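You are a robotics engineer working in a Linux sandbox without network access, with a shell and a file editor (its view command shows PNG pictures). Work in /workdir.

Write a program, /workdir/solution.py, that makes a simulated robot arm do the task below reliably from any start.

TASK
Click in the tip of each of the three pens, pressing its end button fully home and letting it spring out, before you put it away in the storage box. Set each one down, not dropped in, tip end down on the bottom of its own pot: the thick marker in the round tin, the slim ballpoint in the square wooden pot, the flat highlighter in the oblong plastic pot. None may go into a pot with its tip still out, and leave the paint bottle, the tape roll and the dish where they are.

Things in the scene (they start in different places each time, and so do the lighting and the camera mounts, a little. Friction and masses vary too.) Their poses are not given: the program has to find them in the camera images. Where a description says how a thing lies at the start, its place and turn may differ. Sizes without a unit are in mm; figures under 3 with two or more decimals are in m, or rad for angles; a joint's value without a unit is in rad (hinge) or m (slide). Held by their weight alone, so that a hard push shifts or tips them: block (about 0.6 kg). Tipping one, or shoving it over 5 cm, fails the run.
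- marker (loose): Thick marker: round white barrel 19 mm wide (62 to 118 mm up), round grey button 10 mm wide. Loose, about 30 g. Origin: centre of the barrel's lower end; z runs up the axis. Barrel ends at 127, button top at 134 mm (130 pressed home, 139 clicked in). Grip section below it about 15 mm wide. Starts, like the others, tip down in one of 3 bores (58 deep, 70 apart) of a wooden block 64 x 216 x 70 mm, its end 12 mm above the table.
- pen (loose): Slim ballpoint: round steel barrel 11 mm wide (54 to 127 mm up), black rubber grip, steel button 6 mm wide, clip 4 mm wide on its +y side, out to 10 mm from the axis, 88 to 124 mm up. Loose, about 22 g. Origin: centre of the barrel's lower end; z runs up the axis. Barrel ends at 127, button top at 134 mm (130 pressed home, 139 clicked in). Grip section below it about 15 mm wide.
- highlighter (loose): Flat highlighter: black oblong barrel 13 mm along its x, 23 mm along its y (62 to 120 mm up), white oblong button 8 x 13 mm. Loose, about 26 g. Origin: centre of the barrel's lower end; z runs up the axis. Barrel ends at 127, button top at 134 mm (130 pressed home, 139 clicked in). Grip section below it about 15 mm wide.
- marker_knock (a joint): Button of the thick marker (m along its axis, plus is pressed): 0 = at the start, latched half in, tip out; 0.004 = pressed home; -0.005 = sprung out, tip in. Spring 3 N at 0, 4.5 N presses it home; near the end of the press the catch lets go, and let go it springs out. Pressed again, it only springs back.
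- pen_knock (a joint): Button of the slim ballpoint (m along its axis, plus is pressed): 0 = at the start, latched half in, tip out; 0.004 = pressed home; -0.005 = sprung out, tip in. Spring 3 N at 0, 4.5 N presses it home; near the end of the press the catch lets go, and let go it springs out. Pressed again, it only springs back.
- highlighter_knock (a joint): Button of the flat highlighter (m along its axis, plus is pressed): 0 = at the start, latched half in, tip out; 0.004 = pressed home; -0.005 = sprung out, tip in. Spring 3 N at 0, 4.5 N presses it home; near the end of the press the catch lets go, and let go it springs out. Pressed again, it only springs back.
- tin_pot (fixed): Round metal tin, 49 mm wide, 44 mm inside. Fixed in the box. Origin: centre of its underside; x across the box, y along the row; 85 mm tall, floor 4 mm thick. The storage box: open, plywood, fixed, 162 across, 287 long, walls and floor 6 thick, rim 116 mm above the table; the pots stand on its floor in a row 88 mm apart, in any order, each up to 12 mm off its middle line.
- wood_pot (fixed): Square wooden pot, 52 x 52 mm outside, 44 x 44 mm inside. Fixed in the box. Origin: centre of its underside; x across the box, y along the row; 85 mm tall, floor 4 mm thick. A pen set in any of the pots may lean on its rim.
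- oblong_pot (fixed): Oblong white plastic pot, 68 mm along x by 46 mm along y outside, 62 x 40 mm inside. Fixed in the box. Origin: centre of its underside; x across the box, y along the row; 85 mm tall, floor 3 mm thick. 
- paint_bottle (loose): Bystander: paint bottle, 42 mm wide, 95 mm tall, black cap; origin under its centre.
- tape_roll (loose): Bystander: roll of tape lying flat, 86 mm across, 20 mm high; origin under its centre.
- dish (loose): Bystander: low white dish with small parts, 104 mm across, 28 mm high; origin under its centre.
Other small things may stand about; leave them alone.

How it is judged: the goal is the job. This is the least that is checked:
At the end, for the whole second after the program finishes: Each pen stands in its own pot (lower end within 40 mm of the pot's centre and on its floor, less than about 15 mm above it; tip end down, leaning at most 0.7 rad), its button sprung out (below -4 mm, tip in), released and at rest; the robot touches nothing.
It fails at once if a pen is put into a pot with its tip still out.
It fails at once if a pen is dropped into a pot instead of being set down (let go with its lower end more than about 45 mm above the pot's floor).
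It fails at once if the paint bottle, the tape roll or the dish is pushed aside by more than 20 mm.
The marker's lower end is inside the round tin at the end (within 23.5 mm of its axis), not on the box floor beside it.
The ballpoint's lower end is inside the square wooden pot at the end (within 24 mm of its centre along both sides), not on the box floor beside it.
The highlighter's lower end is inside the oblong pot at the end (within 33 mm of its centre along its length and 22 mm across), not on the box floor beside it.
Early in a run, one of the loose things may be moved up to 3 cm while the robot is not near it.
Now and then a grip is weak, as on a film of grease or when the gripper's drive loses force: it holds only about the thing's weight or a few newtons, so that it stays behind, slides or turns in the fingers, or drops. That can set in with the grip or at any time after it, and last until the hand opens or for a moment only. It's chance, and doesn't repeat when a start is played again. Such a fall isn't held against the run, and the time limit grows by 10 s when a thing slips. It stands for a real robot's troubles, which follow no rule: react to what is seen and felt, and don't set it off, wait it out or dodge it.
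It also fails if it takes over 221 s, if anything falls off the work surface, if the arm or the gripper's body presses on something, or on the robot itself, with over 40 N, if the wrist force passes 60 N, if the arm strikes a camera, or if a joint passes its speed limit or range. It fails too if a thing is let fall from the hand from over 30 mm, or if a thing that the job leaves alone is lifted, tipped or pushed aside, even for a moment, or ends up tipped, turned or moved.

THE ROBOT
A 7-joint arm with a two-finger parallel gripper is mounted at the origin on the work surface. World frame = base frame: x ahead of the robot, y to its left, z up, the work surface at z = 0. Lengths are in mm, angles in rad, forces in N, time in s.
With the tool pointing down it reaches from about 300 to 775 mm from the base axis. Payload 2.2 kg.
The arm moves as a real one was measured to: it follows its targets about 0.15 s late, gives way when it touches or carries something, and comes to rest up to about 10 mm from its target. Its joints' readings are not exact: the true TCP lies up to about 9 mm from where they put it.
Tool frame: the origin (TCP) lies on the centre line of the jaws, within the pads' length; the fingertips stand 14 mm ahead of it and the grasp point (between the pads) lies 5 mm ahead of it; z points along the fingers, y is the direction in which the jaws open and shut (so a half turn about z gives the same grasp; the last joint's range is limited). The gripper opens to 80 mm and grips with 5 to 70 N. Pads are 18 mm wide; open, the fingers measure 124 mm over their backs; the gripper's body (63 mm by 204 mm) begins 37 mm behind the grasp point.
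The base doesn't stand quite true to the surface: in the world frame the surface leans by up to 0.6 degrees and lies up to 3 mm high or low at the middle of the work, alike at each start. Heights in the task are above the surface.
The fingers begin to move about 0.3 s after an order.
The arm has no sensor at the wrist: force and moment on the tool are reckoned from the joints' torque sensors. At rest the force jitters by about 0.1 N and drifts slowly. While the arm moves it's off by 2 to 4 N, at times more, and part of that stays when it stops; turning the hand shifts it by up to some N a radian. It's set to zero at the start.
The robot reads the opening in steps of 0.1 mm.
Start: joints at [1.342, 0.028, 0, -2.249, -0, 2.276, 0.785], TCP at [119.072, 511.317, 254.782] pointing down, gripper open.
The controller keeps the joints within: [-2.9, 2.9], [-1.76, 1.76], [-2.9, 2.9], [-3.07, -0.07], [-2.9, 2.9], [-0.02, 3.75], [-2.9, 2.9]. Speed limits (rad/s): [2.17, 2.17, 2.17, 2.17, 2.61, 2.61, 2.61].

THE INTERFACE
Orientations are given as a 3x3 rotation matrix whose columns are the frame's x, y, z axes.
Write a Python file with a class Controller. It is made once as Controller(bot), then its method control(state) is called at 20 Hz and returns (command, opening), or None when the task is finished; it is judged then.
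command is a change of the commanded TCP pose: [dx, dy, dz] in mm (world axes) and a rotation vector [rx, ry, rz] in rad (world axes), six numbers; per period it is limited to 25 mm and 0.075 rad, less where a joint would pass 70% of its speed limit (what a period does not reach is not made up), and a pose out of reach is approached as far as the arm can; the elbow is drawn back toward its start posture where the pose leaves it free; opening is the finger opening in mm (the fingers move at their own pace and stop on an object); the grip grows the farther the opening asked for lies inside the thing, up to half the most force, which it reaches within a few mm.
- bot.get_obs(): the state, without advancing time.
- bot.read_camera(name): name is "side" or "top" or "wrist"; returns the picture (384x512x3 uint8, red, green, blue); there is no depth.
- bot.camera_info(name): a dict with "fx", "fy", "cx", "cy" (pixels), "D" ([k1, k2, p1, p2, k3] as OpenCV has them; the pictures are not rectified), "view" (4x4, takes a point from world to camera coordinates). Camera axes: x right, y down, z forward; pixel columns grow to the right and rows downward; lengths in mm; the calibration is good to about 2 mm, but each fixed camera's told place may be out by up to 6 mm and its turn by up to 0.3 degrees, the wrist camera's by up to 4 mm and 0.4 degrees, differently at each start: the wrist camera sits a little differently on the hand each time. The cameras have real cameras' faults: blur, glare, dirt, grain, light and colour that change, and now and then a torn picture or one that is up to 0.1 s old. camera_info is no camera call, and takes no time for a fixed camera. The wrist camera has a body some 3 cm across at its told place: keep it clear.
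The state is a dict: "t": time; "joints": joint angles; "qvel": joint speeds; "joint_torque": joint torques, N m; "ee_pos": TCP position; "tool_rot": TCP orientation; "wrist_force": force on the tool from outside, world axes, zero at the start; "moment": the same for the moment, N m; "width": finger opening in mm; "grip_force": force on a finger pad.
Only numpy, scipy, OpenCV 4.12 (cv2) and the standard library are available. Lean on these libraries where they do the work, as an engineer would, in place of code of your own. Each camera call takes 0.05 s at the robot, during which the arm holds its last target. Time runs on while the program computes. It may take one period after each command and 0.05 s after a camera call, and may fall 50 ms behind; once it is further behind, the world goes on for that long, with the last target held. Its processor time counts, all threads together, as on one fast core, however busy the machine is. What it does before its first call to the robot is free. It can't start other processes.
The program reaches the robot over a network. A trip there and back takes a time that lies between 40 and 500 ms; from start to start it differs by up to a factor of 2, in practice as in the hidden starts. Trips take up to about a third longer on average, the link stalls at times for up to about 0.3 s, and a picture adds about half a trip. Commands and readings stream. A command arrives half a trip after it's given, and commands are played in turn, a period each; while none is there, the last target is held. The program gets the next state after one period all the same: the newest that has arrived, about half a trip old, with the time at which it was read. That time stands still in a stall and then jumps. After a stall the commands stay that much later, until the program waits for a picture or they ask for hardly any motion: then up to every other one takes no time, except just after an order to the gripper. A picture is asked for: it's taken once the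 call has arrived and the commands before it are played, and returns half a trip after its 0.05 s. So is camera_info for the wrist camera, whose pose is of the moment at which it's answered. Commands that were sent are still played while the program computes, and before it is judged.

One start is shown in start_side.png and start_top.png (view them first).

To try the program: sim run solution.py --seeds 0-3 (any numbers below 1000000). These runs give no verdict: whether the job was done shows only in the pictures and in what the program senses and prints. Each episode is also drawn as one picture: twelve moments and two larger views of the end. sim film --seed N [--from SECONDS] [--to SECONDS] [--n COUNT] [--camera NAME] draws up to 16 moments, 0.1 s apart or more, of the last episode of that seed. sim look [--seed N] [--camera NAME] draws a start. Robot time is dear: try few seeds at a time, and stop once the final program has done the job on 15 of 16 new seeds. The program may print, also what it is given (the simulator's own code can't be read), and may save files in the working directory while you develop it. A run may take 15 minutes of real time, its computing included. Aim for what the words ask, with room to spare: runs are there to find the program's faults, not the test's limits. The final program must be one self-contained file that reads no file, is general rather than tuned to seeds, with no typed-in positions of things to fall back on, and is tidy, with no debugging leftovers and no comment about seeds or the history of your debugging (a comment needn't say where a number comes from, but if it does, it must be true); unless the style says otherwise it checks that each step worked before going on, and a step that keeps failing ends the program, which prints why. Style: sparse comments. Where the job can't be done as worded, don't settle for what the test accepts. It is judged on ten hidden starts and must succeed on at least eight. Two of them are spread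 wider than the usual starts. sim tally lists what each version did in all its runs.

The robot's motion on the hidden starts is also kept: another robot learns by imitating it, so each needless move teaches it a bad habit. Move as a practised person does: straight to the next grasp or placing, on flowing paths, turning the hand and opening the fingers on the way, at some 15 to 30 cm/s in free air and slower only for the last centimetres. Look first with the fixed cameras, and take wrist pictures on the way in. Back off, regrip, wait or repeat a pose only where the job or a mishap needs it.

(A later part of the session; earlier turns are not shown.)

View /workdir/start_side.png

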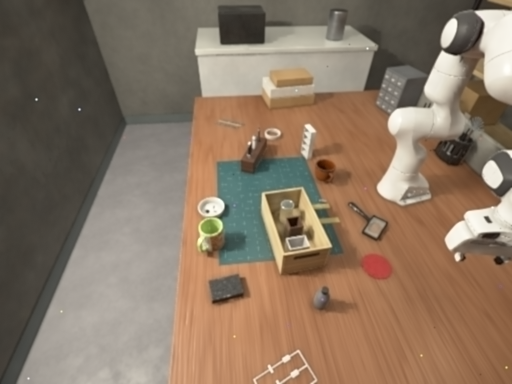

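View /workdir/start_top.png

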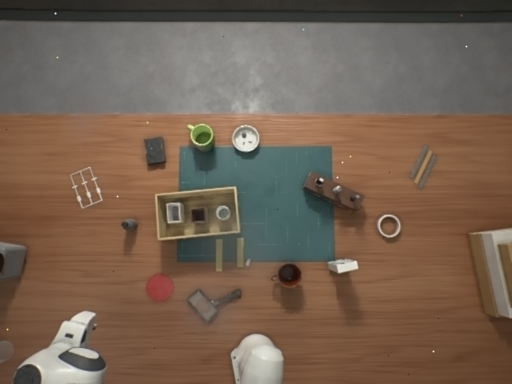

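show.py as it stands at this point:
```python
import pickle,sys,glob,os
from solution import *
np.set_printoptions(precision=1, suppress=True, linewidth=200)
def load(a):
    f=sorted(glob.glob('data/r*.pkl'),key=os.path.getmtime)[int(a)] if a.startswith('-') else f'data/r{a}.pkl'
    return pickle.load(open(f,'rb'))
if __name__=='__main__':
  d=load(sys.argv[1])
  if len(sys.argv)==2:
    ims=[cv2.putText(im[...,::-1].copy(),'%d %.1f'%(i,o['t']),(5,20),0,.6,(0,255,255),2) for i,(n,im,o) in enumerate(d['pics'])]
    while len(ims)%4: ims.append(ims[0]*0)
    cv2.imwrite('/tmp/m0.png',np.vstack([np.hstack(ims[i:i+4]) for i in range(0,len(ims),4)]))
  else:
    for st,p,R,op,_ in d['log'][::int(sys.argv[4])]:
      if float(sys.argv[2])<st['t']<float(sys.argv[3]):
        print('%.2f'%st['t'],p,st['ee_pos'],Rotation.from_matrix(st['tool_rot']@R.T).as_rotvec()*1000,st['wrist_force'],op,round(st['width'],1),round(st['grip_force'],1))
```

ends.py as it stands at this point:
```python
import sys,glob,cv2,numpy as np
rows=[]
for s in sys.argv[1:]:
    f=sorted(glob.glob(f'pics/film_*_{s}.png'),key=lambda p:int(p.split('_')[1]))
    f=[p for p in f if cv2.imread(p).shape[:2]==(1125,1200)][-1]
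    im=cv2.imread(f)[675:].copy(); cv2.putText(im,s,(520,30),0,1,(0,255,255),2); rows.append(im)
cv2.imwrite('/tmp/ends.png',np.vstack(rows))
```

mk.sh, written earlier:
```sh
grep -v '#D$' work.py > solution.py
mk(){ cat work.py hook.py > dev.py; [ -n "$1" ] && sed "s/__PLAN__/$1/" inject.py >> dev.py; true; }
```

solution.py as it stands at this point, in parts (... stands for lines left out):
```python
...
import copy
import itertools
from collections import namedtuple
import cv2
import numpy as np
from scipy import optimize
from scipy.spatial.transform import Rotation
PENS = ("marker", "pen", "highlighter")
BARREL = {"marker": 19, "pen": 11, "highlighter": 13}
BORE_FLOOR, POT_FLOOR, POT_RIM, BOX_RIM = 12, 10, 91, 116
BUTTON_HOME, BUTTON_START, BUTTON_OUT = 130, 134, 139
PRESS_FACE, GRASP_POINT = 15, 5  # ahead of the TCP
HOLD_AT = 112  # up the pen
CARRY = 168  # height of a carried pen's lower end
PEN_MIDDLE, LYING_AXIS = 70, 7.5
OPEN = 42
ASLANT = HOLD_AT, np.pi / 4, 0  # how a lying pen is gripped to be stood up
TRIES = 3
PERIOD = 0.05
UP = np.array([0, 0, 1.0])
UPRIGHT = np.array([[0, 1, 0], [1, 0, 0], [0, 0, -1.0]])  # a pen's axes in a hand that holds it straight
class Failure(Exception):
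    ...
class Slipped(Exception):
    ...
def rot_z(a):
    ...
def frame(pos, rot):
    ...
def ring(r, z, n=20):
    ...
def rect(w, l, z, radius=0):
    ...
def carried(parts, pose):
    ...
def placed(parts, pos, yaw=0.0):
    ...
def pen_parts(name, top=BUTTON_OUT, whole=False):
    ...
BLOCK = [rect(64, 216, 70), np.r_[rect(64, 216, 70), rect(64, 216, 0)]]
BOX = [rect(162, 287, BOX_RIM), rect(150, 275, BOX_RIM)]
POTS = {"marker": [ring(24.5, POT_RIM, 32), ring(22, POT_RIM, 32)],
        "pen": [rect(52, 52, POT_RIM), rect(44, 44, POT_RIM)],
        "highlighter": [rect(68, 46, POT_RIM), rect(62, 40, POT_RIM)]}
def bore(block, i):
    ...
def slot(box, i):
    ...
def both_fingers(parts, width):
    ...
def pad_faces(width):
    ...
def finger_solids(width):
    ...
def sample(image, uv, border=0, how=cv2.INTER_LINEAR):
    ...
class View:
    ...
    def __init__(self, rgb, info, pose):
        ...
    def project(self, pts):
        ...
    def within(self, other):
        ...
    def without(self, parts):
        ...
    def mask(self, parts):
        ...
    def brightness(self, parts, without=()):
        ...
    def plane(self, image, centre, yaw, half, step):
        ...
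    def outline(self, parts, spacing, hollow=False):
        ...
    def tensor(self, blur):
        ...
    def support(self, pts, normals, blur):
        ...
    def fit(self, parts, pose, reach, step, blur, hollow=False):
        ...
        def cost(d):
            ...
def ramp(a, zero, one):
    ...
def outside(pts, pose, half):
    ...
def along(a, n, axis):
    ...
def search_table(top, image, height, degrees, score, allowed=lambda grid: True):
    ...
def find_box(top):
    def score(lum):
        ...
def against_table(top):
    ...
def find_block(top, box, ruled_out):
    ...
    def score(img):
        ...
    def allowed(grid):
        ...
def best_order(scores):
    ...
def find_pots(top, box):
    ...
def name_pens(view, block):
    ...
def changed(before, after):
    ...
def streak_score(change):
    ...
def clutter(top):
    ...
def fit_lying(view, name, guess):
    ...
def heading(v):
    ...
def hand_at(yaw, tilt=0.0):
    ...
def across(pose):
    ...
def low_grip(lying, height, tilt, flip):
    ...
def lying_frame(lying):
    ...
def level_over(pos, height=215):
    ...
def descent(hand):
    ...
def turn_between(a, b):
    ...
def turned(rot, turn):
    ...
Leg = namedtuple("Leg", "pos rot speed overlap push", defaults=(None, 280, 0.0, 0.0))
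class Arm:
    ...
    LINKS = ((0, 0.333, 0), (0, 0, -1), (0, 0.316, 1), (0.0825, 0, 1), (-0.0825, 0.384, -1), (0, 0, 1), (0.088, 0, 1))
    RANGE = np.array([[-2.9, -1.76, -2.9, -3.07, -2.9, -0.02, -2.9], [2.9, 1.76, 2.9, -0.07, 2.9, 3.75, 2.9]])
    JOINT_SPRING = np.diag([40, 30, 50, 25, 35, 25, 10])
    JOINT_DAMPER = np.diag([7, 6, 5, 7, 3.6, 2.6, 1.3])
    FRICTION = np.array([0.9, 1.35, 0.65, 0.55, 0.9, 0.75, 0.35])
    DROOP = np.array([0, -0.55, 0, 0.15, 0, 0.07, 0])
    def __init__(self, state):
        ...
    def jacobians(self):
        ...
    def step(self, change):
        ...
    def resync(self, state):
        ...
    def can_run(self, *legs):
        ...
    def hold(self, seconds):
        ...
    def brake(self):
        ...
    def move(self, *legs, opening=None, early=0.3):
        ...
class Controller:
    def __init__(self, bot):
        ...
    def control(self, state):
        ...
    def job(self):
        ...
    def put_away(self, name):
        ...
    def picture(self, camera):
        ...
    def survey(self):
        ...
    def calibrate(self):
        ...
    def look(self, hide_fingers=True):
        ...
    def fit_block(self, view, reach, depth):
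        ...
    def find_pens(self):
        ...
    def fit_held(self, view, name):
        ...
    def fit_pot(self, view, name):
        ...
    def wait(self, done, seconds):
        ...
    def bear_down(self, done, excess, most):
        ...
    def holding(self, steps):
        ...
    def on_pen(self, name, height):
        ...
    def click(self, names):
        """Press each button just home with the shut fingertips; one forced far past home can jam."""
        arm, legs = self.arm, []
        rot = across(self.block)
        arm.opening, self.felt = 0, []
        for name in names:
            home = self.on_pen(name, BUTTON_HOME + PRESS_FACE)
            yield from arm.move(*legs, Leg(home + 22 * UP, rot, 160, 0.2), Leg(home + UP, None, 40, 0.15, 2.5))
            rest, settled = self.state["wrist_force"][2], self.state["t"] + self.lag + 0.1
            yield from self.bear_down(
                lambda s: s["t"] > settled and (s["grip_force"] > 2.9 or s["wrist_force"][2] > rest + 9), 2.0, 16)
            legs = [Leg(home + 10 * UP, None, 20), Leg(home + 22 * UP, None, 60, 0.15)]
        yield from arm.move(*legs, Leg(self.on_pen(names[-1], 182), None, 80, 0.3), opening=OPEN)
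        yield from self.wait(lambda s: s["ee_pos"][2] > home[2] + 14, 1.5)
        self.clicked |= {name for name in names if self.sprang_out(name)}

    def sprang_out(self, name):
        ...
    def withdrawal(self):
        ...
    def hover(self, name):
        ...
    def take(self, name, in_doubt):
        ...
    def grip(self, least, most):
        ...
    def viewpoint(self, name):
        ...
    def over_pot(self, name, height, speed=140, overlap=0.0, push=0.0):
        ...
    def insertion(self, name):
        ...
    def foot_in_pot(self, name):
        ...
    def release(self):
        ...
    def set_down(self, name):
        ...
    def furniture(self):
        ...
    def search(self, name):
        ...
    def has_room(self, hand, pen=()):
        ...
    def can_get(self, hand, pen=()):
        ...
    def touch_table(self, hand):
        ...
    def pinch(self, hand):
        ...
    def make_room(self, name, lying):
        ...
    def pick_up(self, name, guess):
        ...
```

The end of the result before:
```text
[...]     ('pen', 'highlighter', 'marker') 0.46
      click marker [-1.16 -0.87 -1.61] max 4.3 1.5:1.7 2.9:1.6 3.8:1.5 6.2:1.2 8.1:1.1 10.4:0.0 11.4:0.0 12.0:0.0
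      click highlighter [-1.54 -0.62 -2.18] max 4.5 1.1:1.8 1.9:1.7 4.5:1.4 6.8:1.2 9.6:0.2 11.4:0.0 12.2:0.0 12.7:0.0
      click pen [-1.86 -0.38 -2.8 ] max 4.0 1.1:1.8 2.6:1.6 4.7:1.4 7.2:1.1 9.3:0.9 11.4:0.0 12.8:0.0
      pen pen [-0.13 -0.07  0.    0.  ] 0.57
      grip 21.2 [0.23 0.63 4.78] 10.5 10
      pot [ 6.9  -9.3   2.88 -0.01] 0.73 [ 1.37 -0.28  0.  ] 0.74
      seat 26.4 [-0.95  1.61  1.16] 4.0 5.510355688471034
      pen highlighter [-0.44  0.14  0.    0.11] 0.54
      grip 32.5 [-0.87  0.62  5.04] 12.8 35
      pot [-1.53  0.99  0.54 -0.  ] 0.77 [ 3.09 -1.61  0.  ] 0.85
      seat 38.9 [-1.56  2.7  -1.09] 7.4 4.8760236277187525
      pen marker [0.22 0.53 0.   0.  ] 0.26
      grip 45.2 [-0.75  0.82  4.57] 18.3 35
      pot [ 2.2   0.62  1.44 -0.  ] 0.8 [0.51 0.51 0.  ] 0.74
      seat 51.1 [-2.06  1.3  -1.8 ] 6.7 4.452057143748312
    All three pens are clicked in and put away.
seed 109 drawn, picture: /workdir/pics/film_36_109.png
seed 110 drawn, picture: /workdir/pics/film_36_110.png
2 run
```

```bash
cd /workdir && sim film --seed 106 --camera wrist --from 16 --to 23.5 --n 16; sim film --seed 101 --camera wrist --from 40 --to 47.5 --n 16; cat > t23.py <<'E'
from show import *
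for f in sorted(glob.glob('data/r1*.pkl'),key=os.path.getmtime):
    d=pickle.load(open(f,'rb')); t=np.array([l[0]['t'] for l in d['log']]); dt=np.diff(t)
    st=[(dt[i]) for i in range(1,len(dt)) if dt[i]>0.07 and dt[i-1]<1e-6]
    print(f[6:10],len(t),'stalls',len(st),'frac same %.3f'%(dt<1e-6).mean(),np.round(np.percentile(st,[50,90]),2) if st else '')
E
python3 t23.py
```

```text
picture: /workdir/pics/part_4_106.png
picture: /workdir/pics/part_5_101.png
1121 890 stalls 3 frac same 0.007 [0.1 0.2]
1123 864 stalls 4 frac same 0.010 [0.2 0.2]
1109 991 stalls 4 frac same 0.008 [0.2 0.2]
1081 987 stalls 8 frac same 0.014 [0.1 0.2]
1025 640 stalls 0 frac same 0.000 
1124 515 stalls 1 frac same 0.002 [0.1 0.1]
1068 1438 stalls 1 frac same 0.001 [0.2 0.2]
1135 913 stalls 6 frac same 0.016 [0.2 0.2]
1118 1131 stalls 9 frac same 0.019 [0.1 0.2]
1007 947 stalls 3 frac same 0.005 [0.1 0.2]
1043 445 stalls 2 frac same 0.014 [0.1 0.2]
1023 604 stalls 0 frac same 0.003 
1049 4181 stalls 8 frac same 0.006 [0.1 0.2]
1016 4000 stalls 10 frac same 0.007 [0.2 0.2]
1034 396 stalls 3 frac same 0.018 [0.2 0.3]
1091 869 stalls 4 frac same 0.013 [0.2 0.2]
1114 910 stalls 2 frac same 0.006 [0.2 0.3]
```

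View /workdir/pics/part_4_106.png

View /workdir/pics/part_5_101.png

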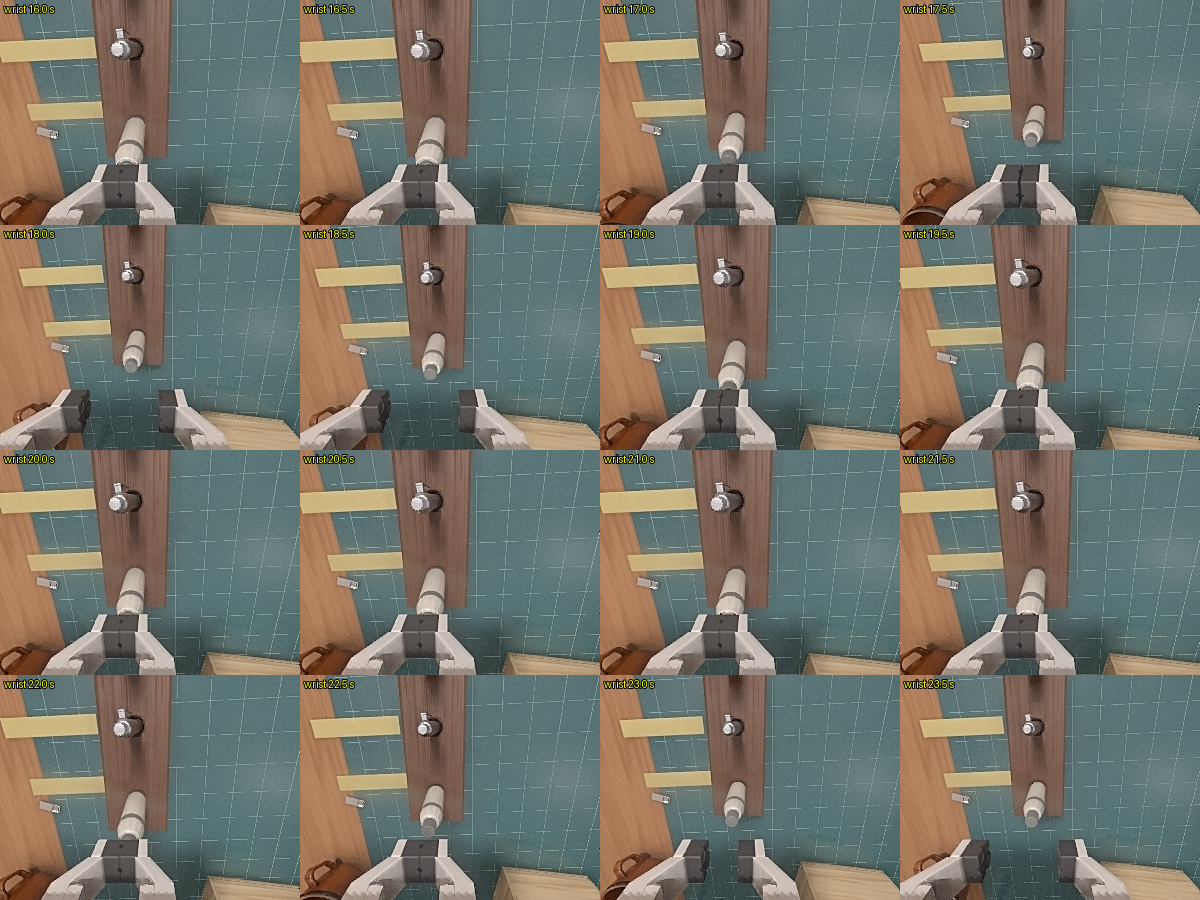

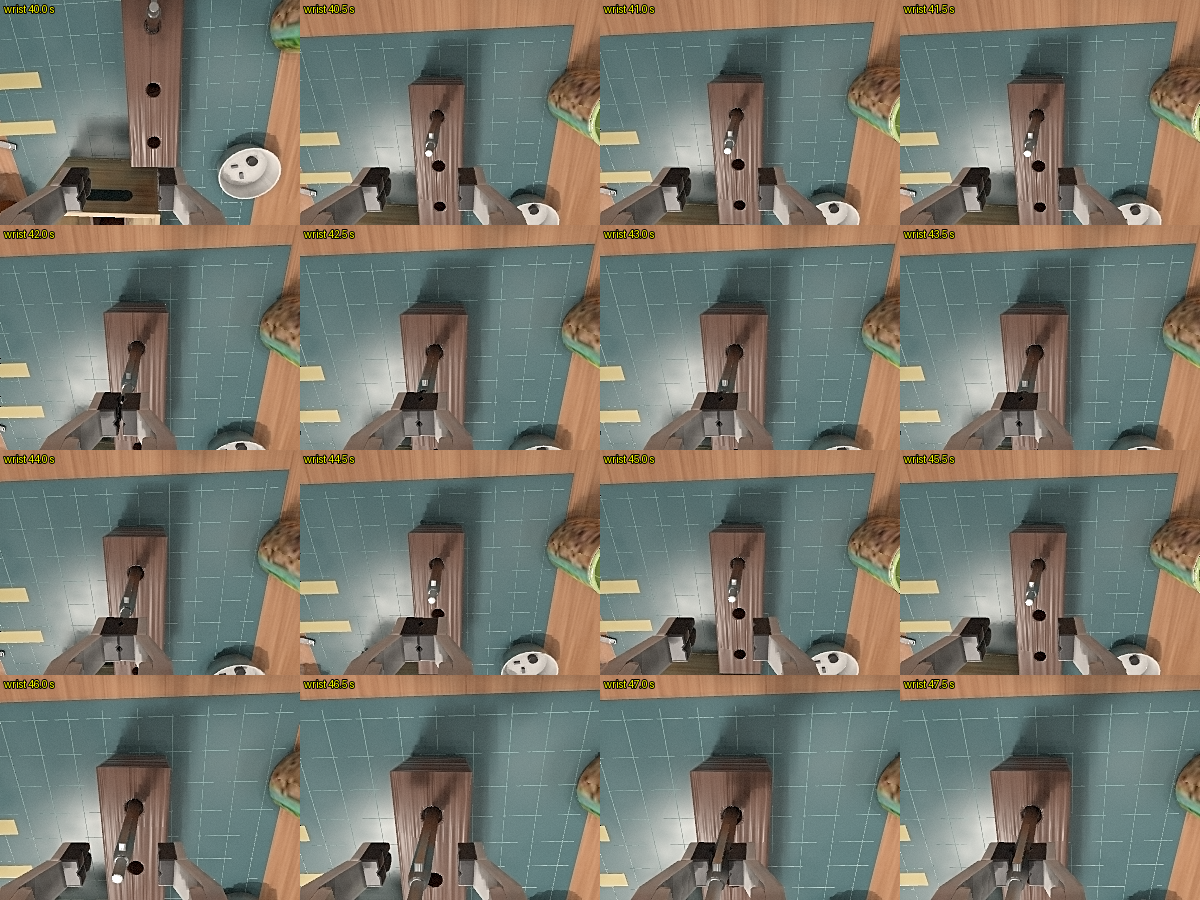

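```bash
cd /workdir && python3 - <<'E'
import cv2,numpy as np
a=cv2.imread('pics/part_4_106.png');b=cv2.imread('pics/part_5_101.png')
def c(im,k): y,x=divmod(k,4); return cv2.resize(im[y*225+90:y*225+170,x*300+115:x*300+150],None,fx=7,fy=7,interpolation=cv2.INTER_CUBIC)
cv2.imwrite('/tmp/z.png',np.hstack([c(a,4),c(a,15),c(b,2),c(b,3),c(b,11)]))
E
```

View /tmp/z.png

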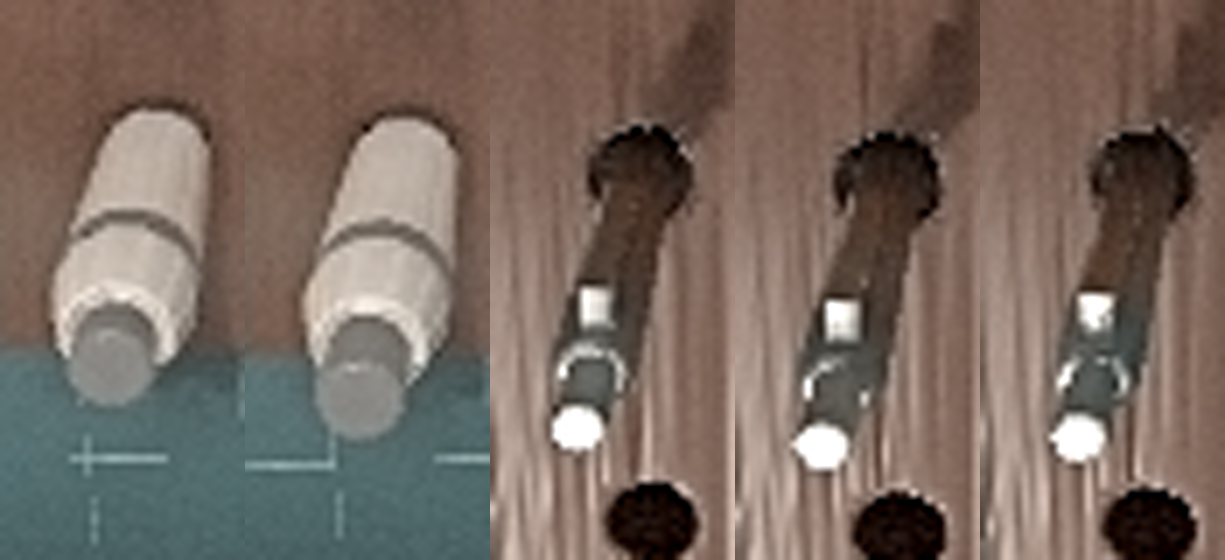

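```bash
cd /workdir && cat > t24.py <<'E'
from show import *
import matplotlib; matplotlib.use('Agg'); import matplotlib.pyplot as P
L=[]
for f in sorted(glob.glob('data/r1*.pkl'),key=os.path.getmtime):
    d=pickle.load(open(f,'rb')); A=np.array([[l[0]['t'],*l[0]['ee_pos'],l[0]['grip_force'],l[0]['width'],*l[0]['wrist_force']] for l in d['log']])
    on=(A[:,4]>0.05)&(A[:,5]<1); idx=np.flatnonzero(on)
    for g in np.split(idx,np.flatnonzero(np.diff(idx)>6)+1):
        if len(g)>=8: L.append((f[6:10],A[g[0]-4:g[-1]+4]))
sel=[l for l in L if l[0] in('1081','1016','1034','1091','1114')]
fig,ax=P.subplots(5,4,figsize=(18,15))
for (n,a),x in zip(sel,ax.ravel()):
    t=a[:,0]-a[0,0]; x.plot(t,a[:,3]-a[:,3].min(),'.-'); x.plot(t,2*a[:,4],'.-'); x.plot(t,a[:,8]-a[0,8]); x.plot(t,a[:,1]-a[4,1],':');x.plot(t,a[:,2]-a[4,2],':'); x.set_ylim(-2,11); x.grid(); x.set_title('%s %.0f'%(n,a[0,0]))
P.tight_layout(); P.savefig('/tmp/z.png',dpi=90)
E
python3 t24.py
```

View /tmp/z.png

```text
Traceback (most recent call last):
  File "/workdir/t24.py", line 2, in <module>
    import matplotlib; matplotlib.use('Agg'); import matplotlib.pyplot as P
    ^^^^^^^^^^^^^^^^^
ModuleNotFoundError: No module named 'matplotlib'
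```

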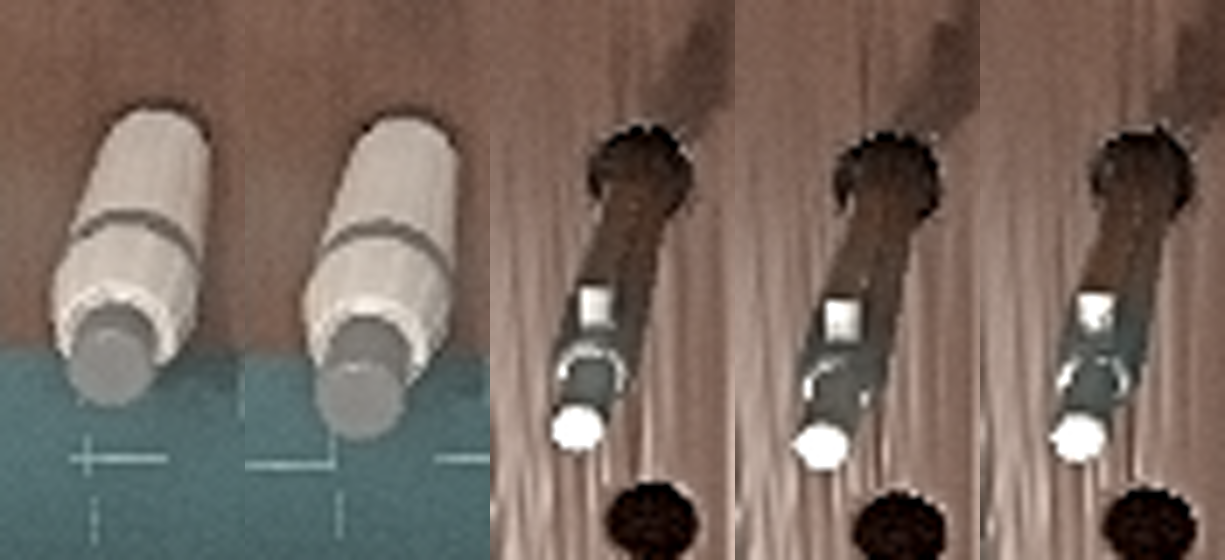

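```bash
cd /workdir && sed -i '/matplotlib/d; /^fig,ax/,$d' t24.py && cat >> t24.py <<'E'
T=[]
for n,a in sel:
    im=np.full((300,450,3),255,np.uint8); t=a[:,0]-a[0,0]
    for k in range(-2,12): cv2.line(im,(0,250-22*k),(450,250-22*k),(170,)*3 if k%5==0 else (230,)*3)
    for v,c in ((a[:,3]-a[:,3].min(),(255,0,0)),(2*a[:,4],(0,0,255)),(a[:,8]-a[0,8],(0,160,0)),(a[:,1]-a[4,1],(0,200,200)),(a[:,2]-a[4,2],(200,0,200))):
        cv2.polylines(im,[np.int32(np.c_[t*110,250-22*v])],False,c,1,cv2.LINE_AA)
    T.append(cv2.putText(im,'%s %.0f'%(n,a[0,0]),(150,20),0,.6,(0,0,0),1))
while len(T)%4: T.append(T[0]*0)
cv2.imwrite('/tmp/z.png',np.vstack([np.hstack(T[i:i+4]) for i in range(0,len(T),4)]))
E
python3 t24.py
```

View /tmp/z.png

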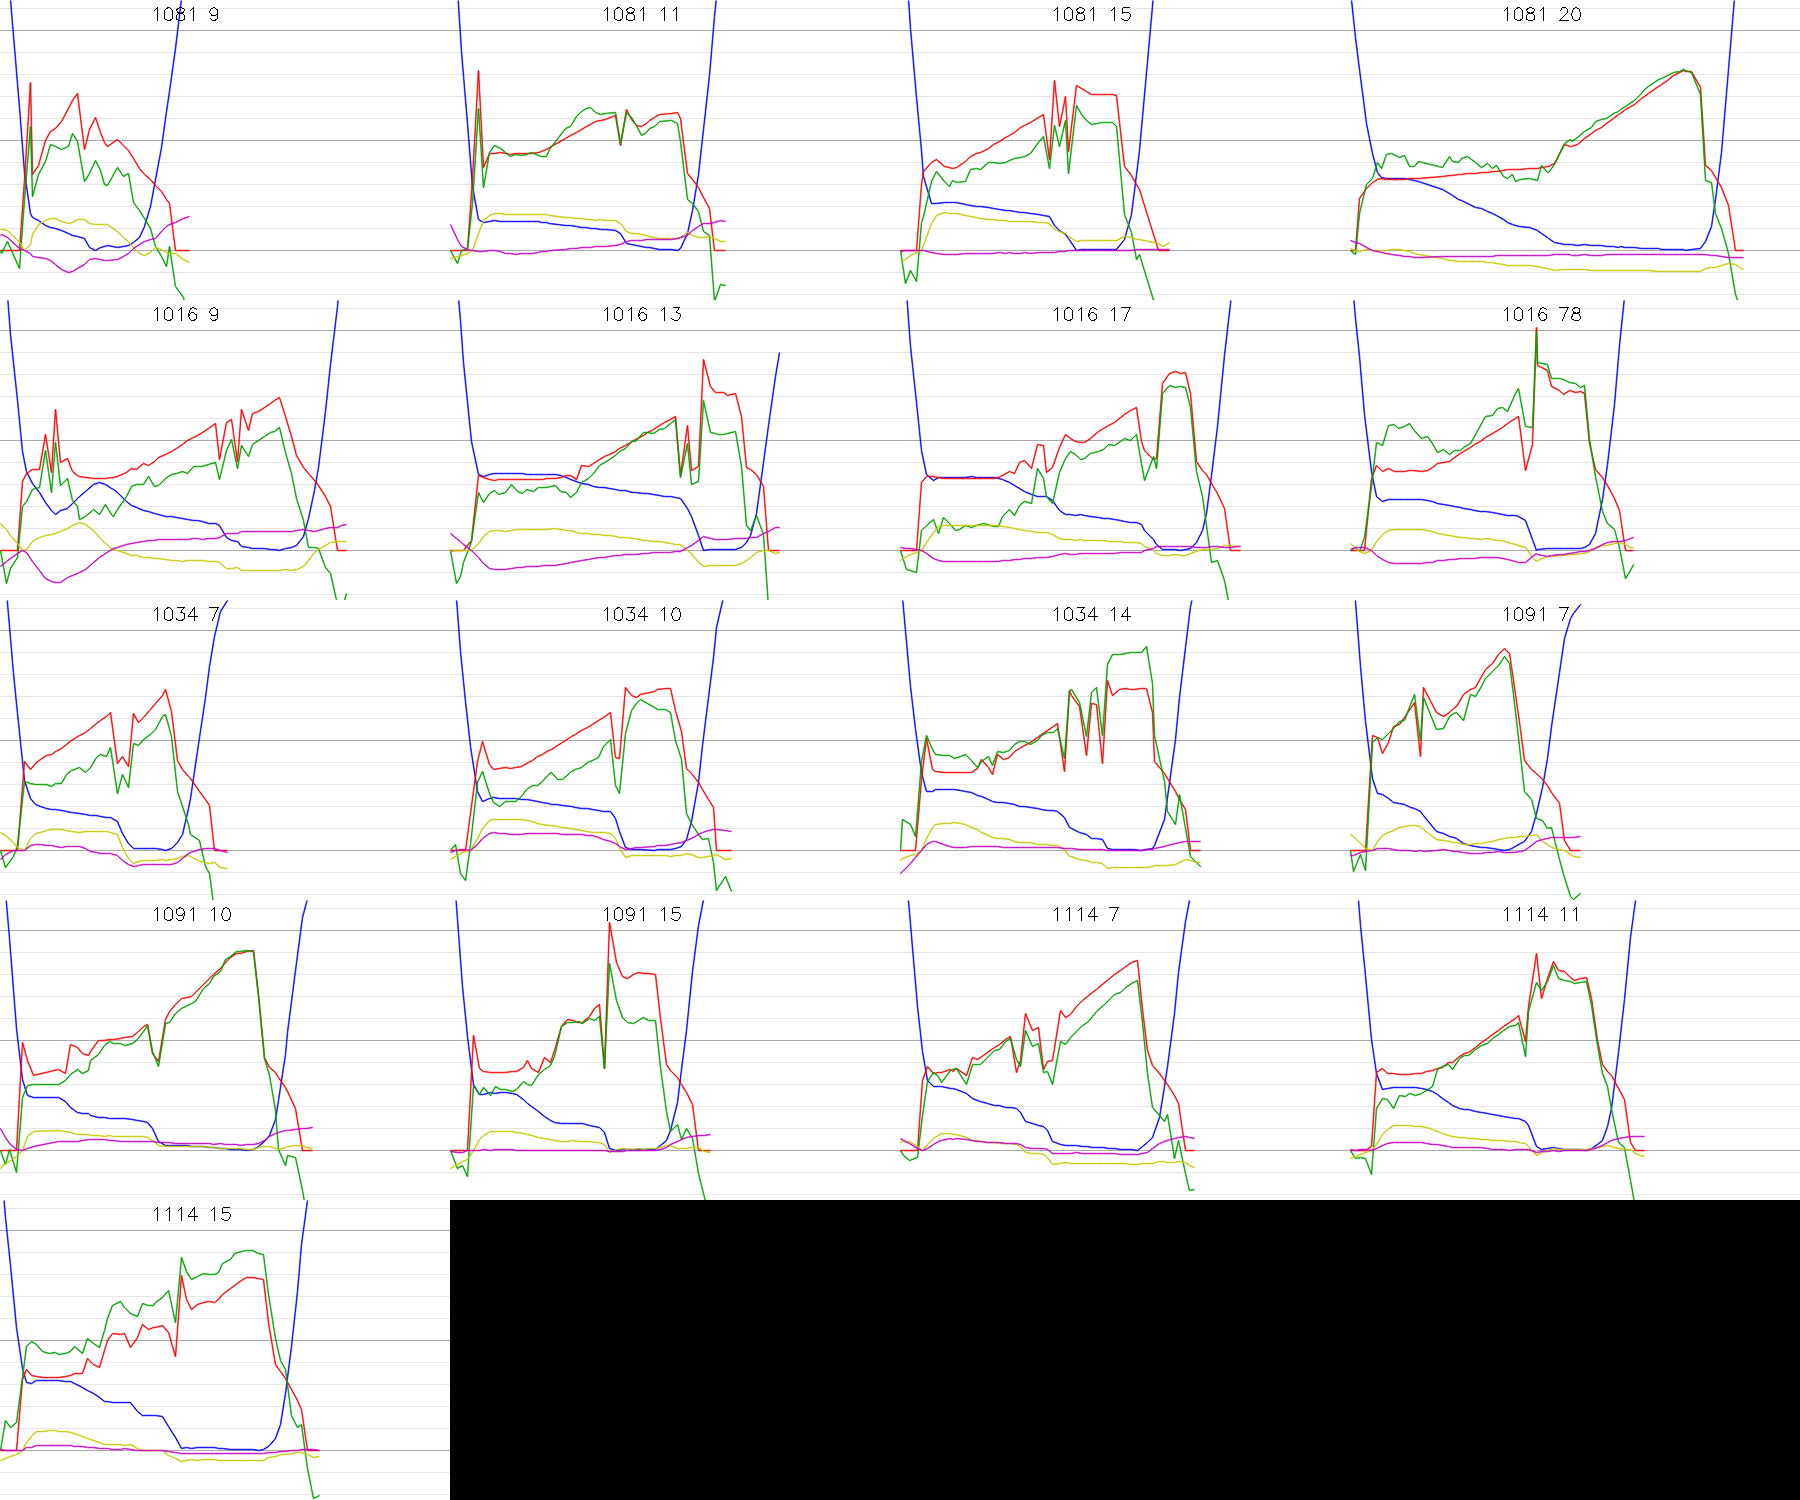

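```bash
cd /workdir && ls -tr data/ | head -20; sed -e "s#data/r1\*.pkl#data/r*.pkl#; s/if l\[0\] in.*\]$/if l[1][:,4].max()>5.3]/; s/250-22\*/280-11*/g; s/range(-2,12)/range(-2,26)/; s/t\*110/t*80/" t24.py > t25.py; python3 t25.py
```

View /tmp/z.png

```text
p0.pkl
e1.pkl
e2.pkl
r221544073.pkl
r221829102.pkl
r221829101.pkl
r112193277.pkl
r112393417.pkl
r110945109.pkl
r108183127.pkl
r102523682.pkl
r112489107.pkl
r106880109.pkl
r113591757.pkl
r111894017.pkl
r100794845.pkl
r104362430.pkl
r102308223.pkl
r104982623.pkl
r101650559.pkl
```

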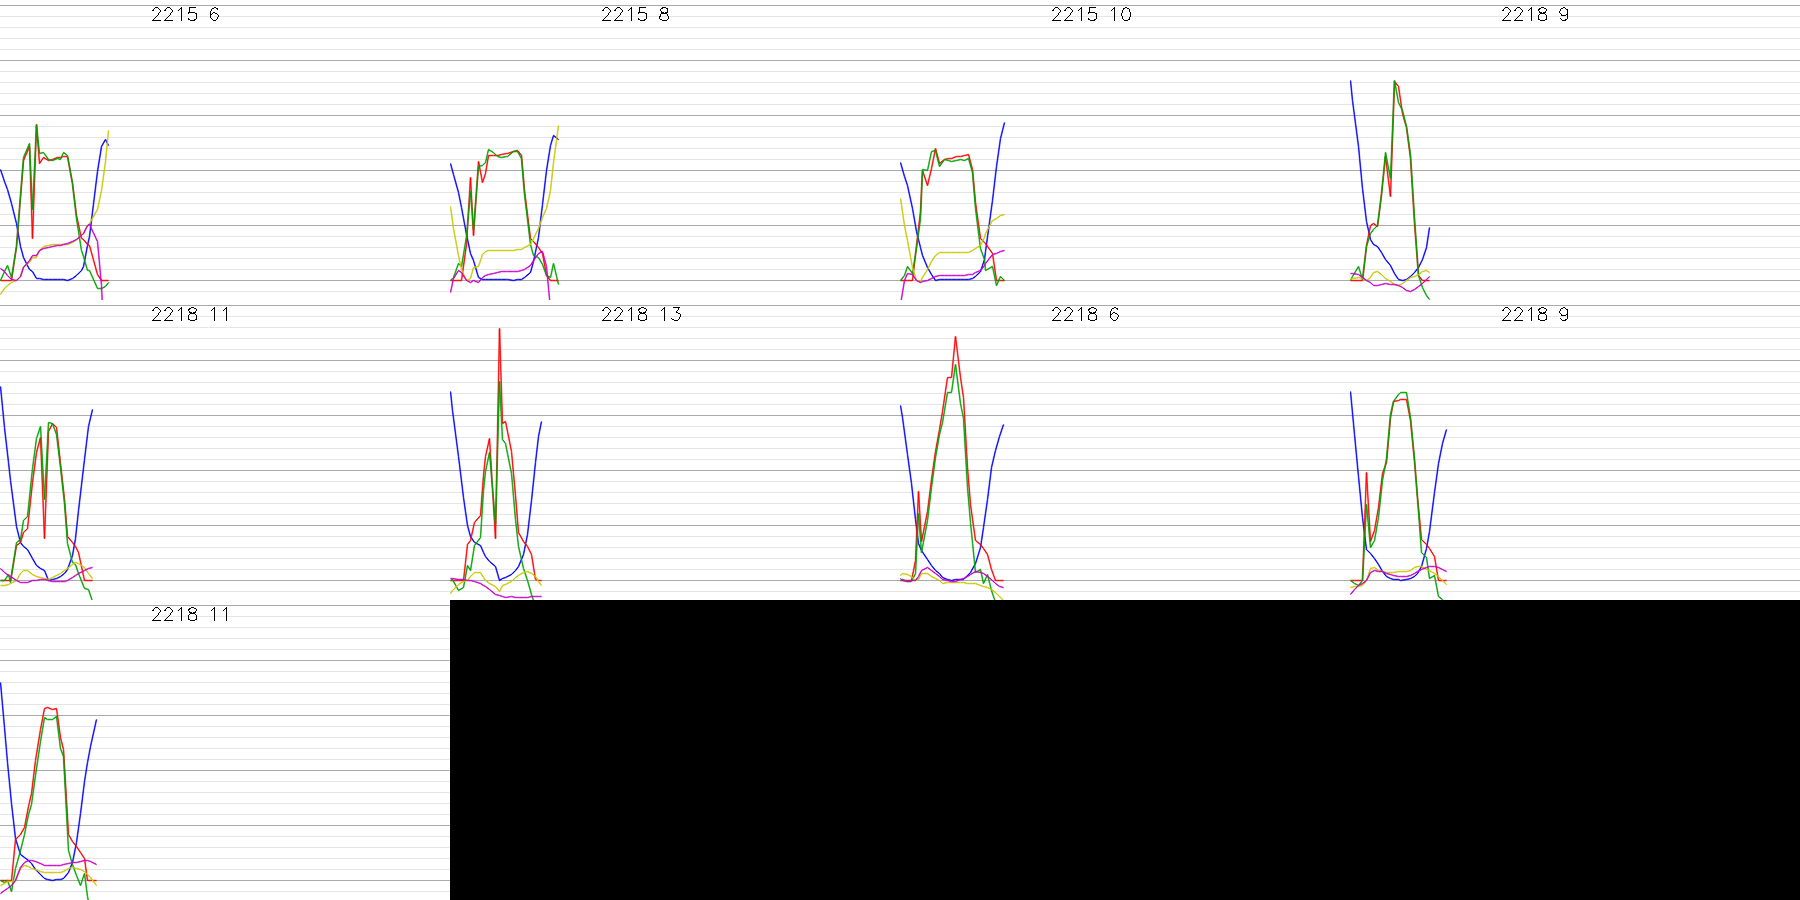

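```bash
cd /workdir && sed -i 's/s\["grip_force"\] > 2.9 or s\["wrist_force"\]\[2\] > rest + 9/s["grip_force"] > 3.5 or s["wrist_force"][2] > rest + 10/' work.py && . ./mk.sh && grep -n "> 3.5 or" solution.py && sim run solution.py --seeds 200-203 && python3 ends.py 200 201 202 203
```

View /tmp/ends.png

```text
700:                lambda s: s["t"] > settled and (s["grip_force"] > 3.5 or s["wrist_force"][2] > rest + 10), 2.0, 16)
seed 200: ran (56.49 s, 1.27 s of it while the program computed)
  peaks (forces smoothed over 0.04 s; joint_speed as a share of its limit): {'wrist_N': 10.29, 'joint_speed': 0.33}
  printed:
    All three pens are clicked in and put away.
seed 201: ran (54.13 s, 1.27 s of it while the program computed)
  peaks (forces smoothed over 0.04 s; joint_speed as a share of its limit): {'wrist_N': 9.33, 'joint_speed': 0.31}
  printed:
    All three pens are clicked in and put away.
seed 202: ran (61.09 s, 1.34 s of it while the program computed)
  peaks (forces smoothed over 0.04 s; joint_speed as a share of its limit): {'wrist_N': 9.74, 'joint_speed': 0.4}
  printed:
    Pressing the highlighter again.
    All three pens are clicked in and put away.
seed 203: ran (68.41 s, 1.44 s of it while the program computed)
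  peaks (forces smoothed over 0.04 s; joint_speed as a share of its limit): {'wrist_N': 9.75, 'joint_speed': 0.39}
  printed:
    Pressing the pen again.
    All three pens are clicked in and put away.
seed 200 drawn, picture: /workdir/pics/film_40_200.png
seed 201 drawn, picture: /workdir/pics/film_40_201.png
seed 202 drawn, picture: /workdir/pics/film_40_202.png
seed 203 drawn, picture: /workdir/pics/film_40_203.png
4 run
```

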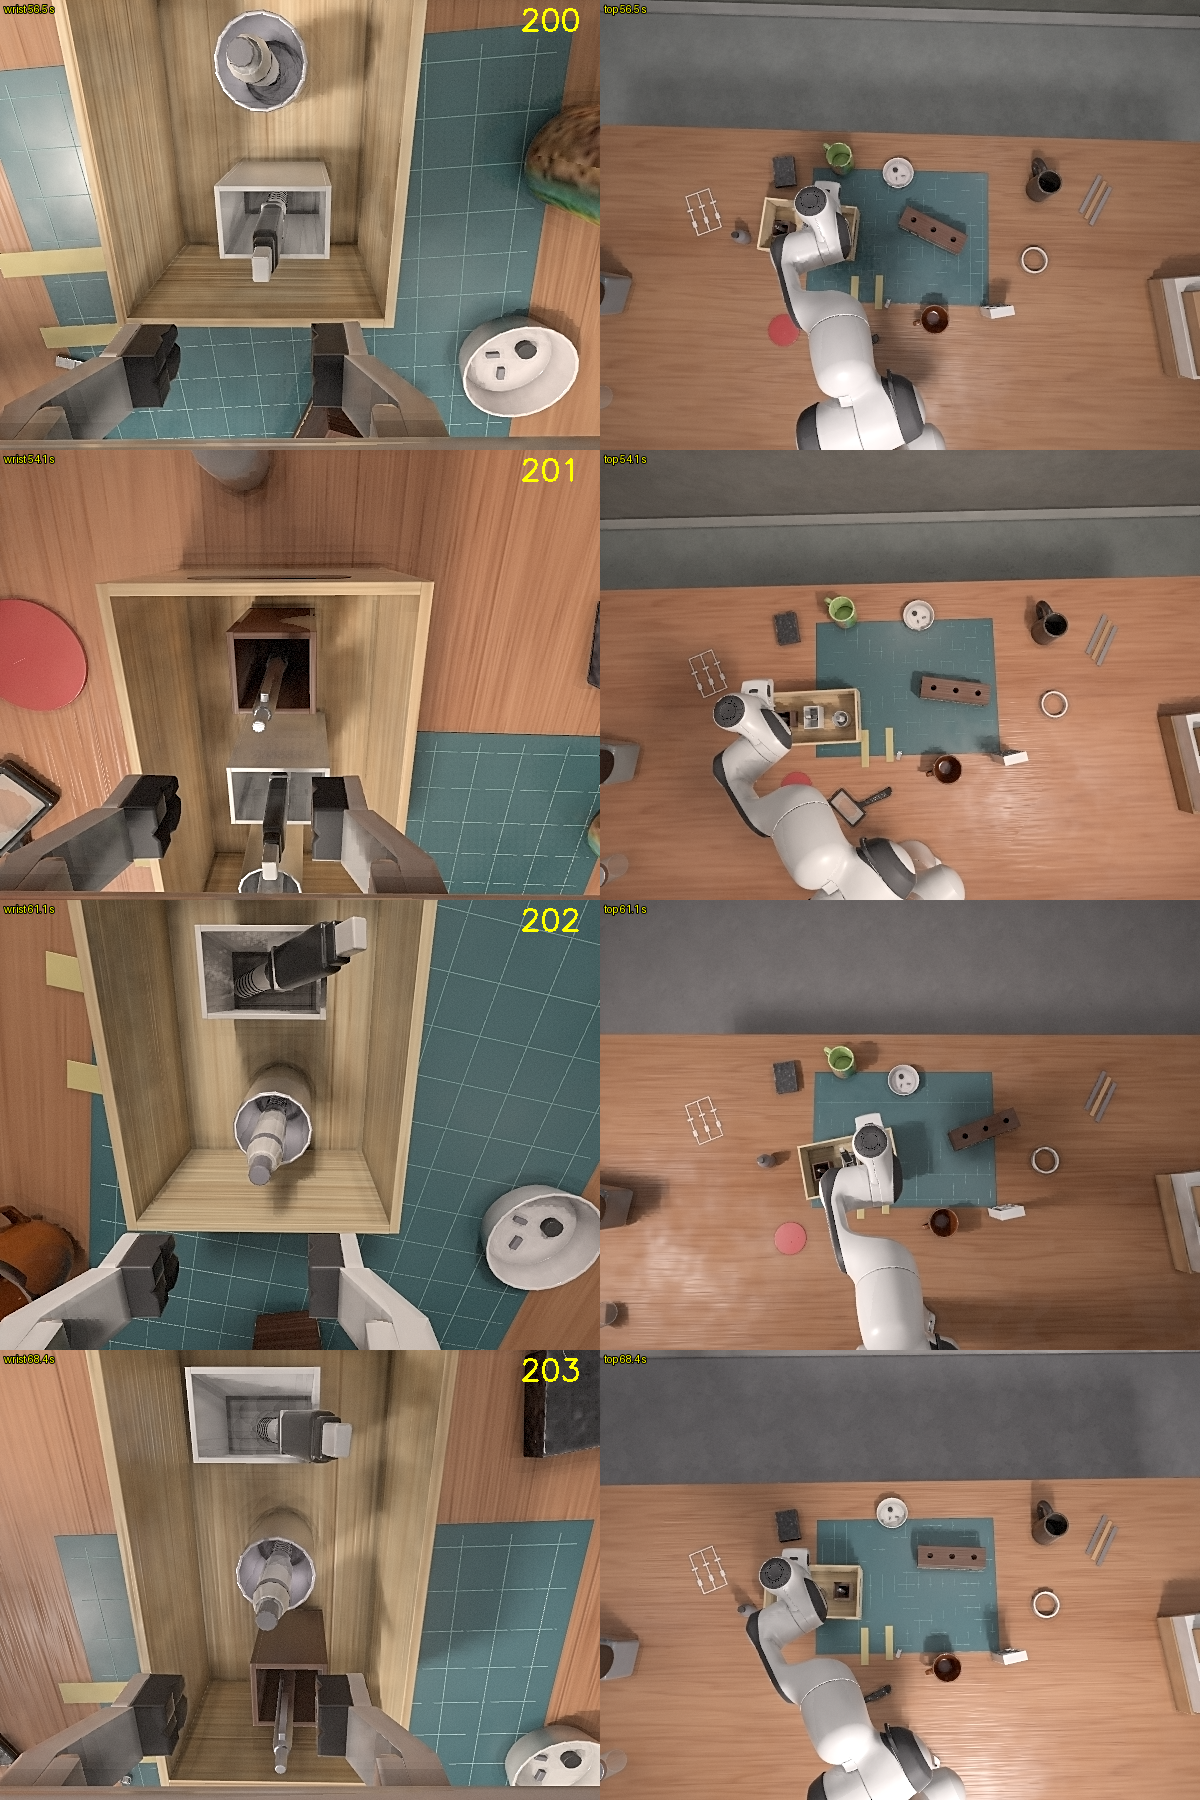

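```bash
cd /workdir && sim film --seed 202 --camera wrist --from 28 --to 43 --n 16; sim film --seed 203 --camera wrist --from 16 --to 61 --n 16
```

View /workdir/pics/part_6_202.png

View /workdir/pics/part_7_203.png

```text
picture: /workdir/pics/part_6_202.png
picture: /workdir/pics/part_7_203.png
```

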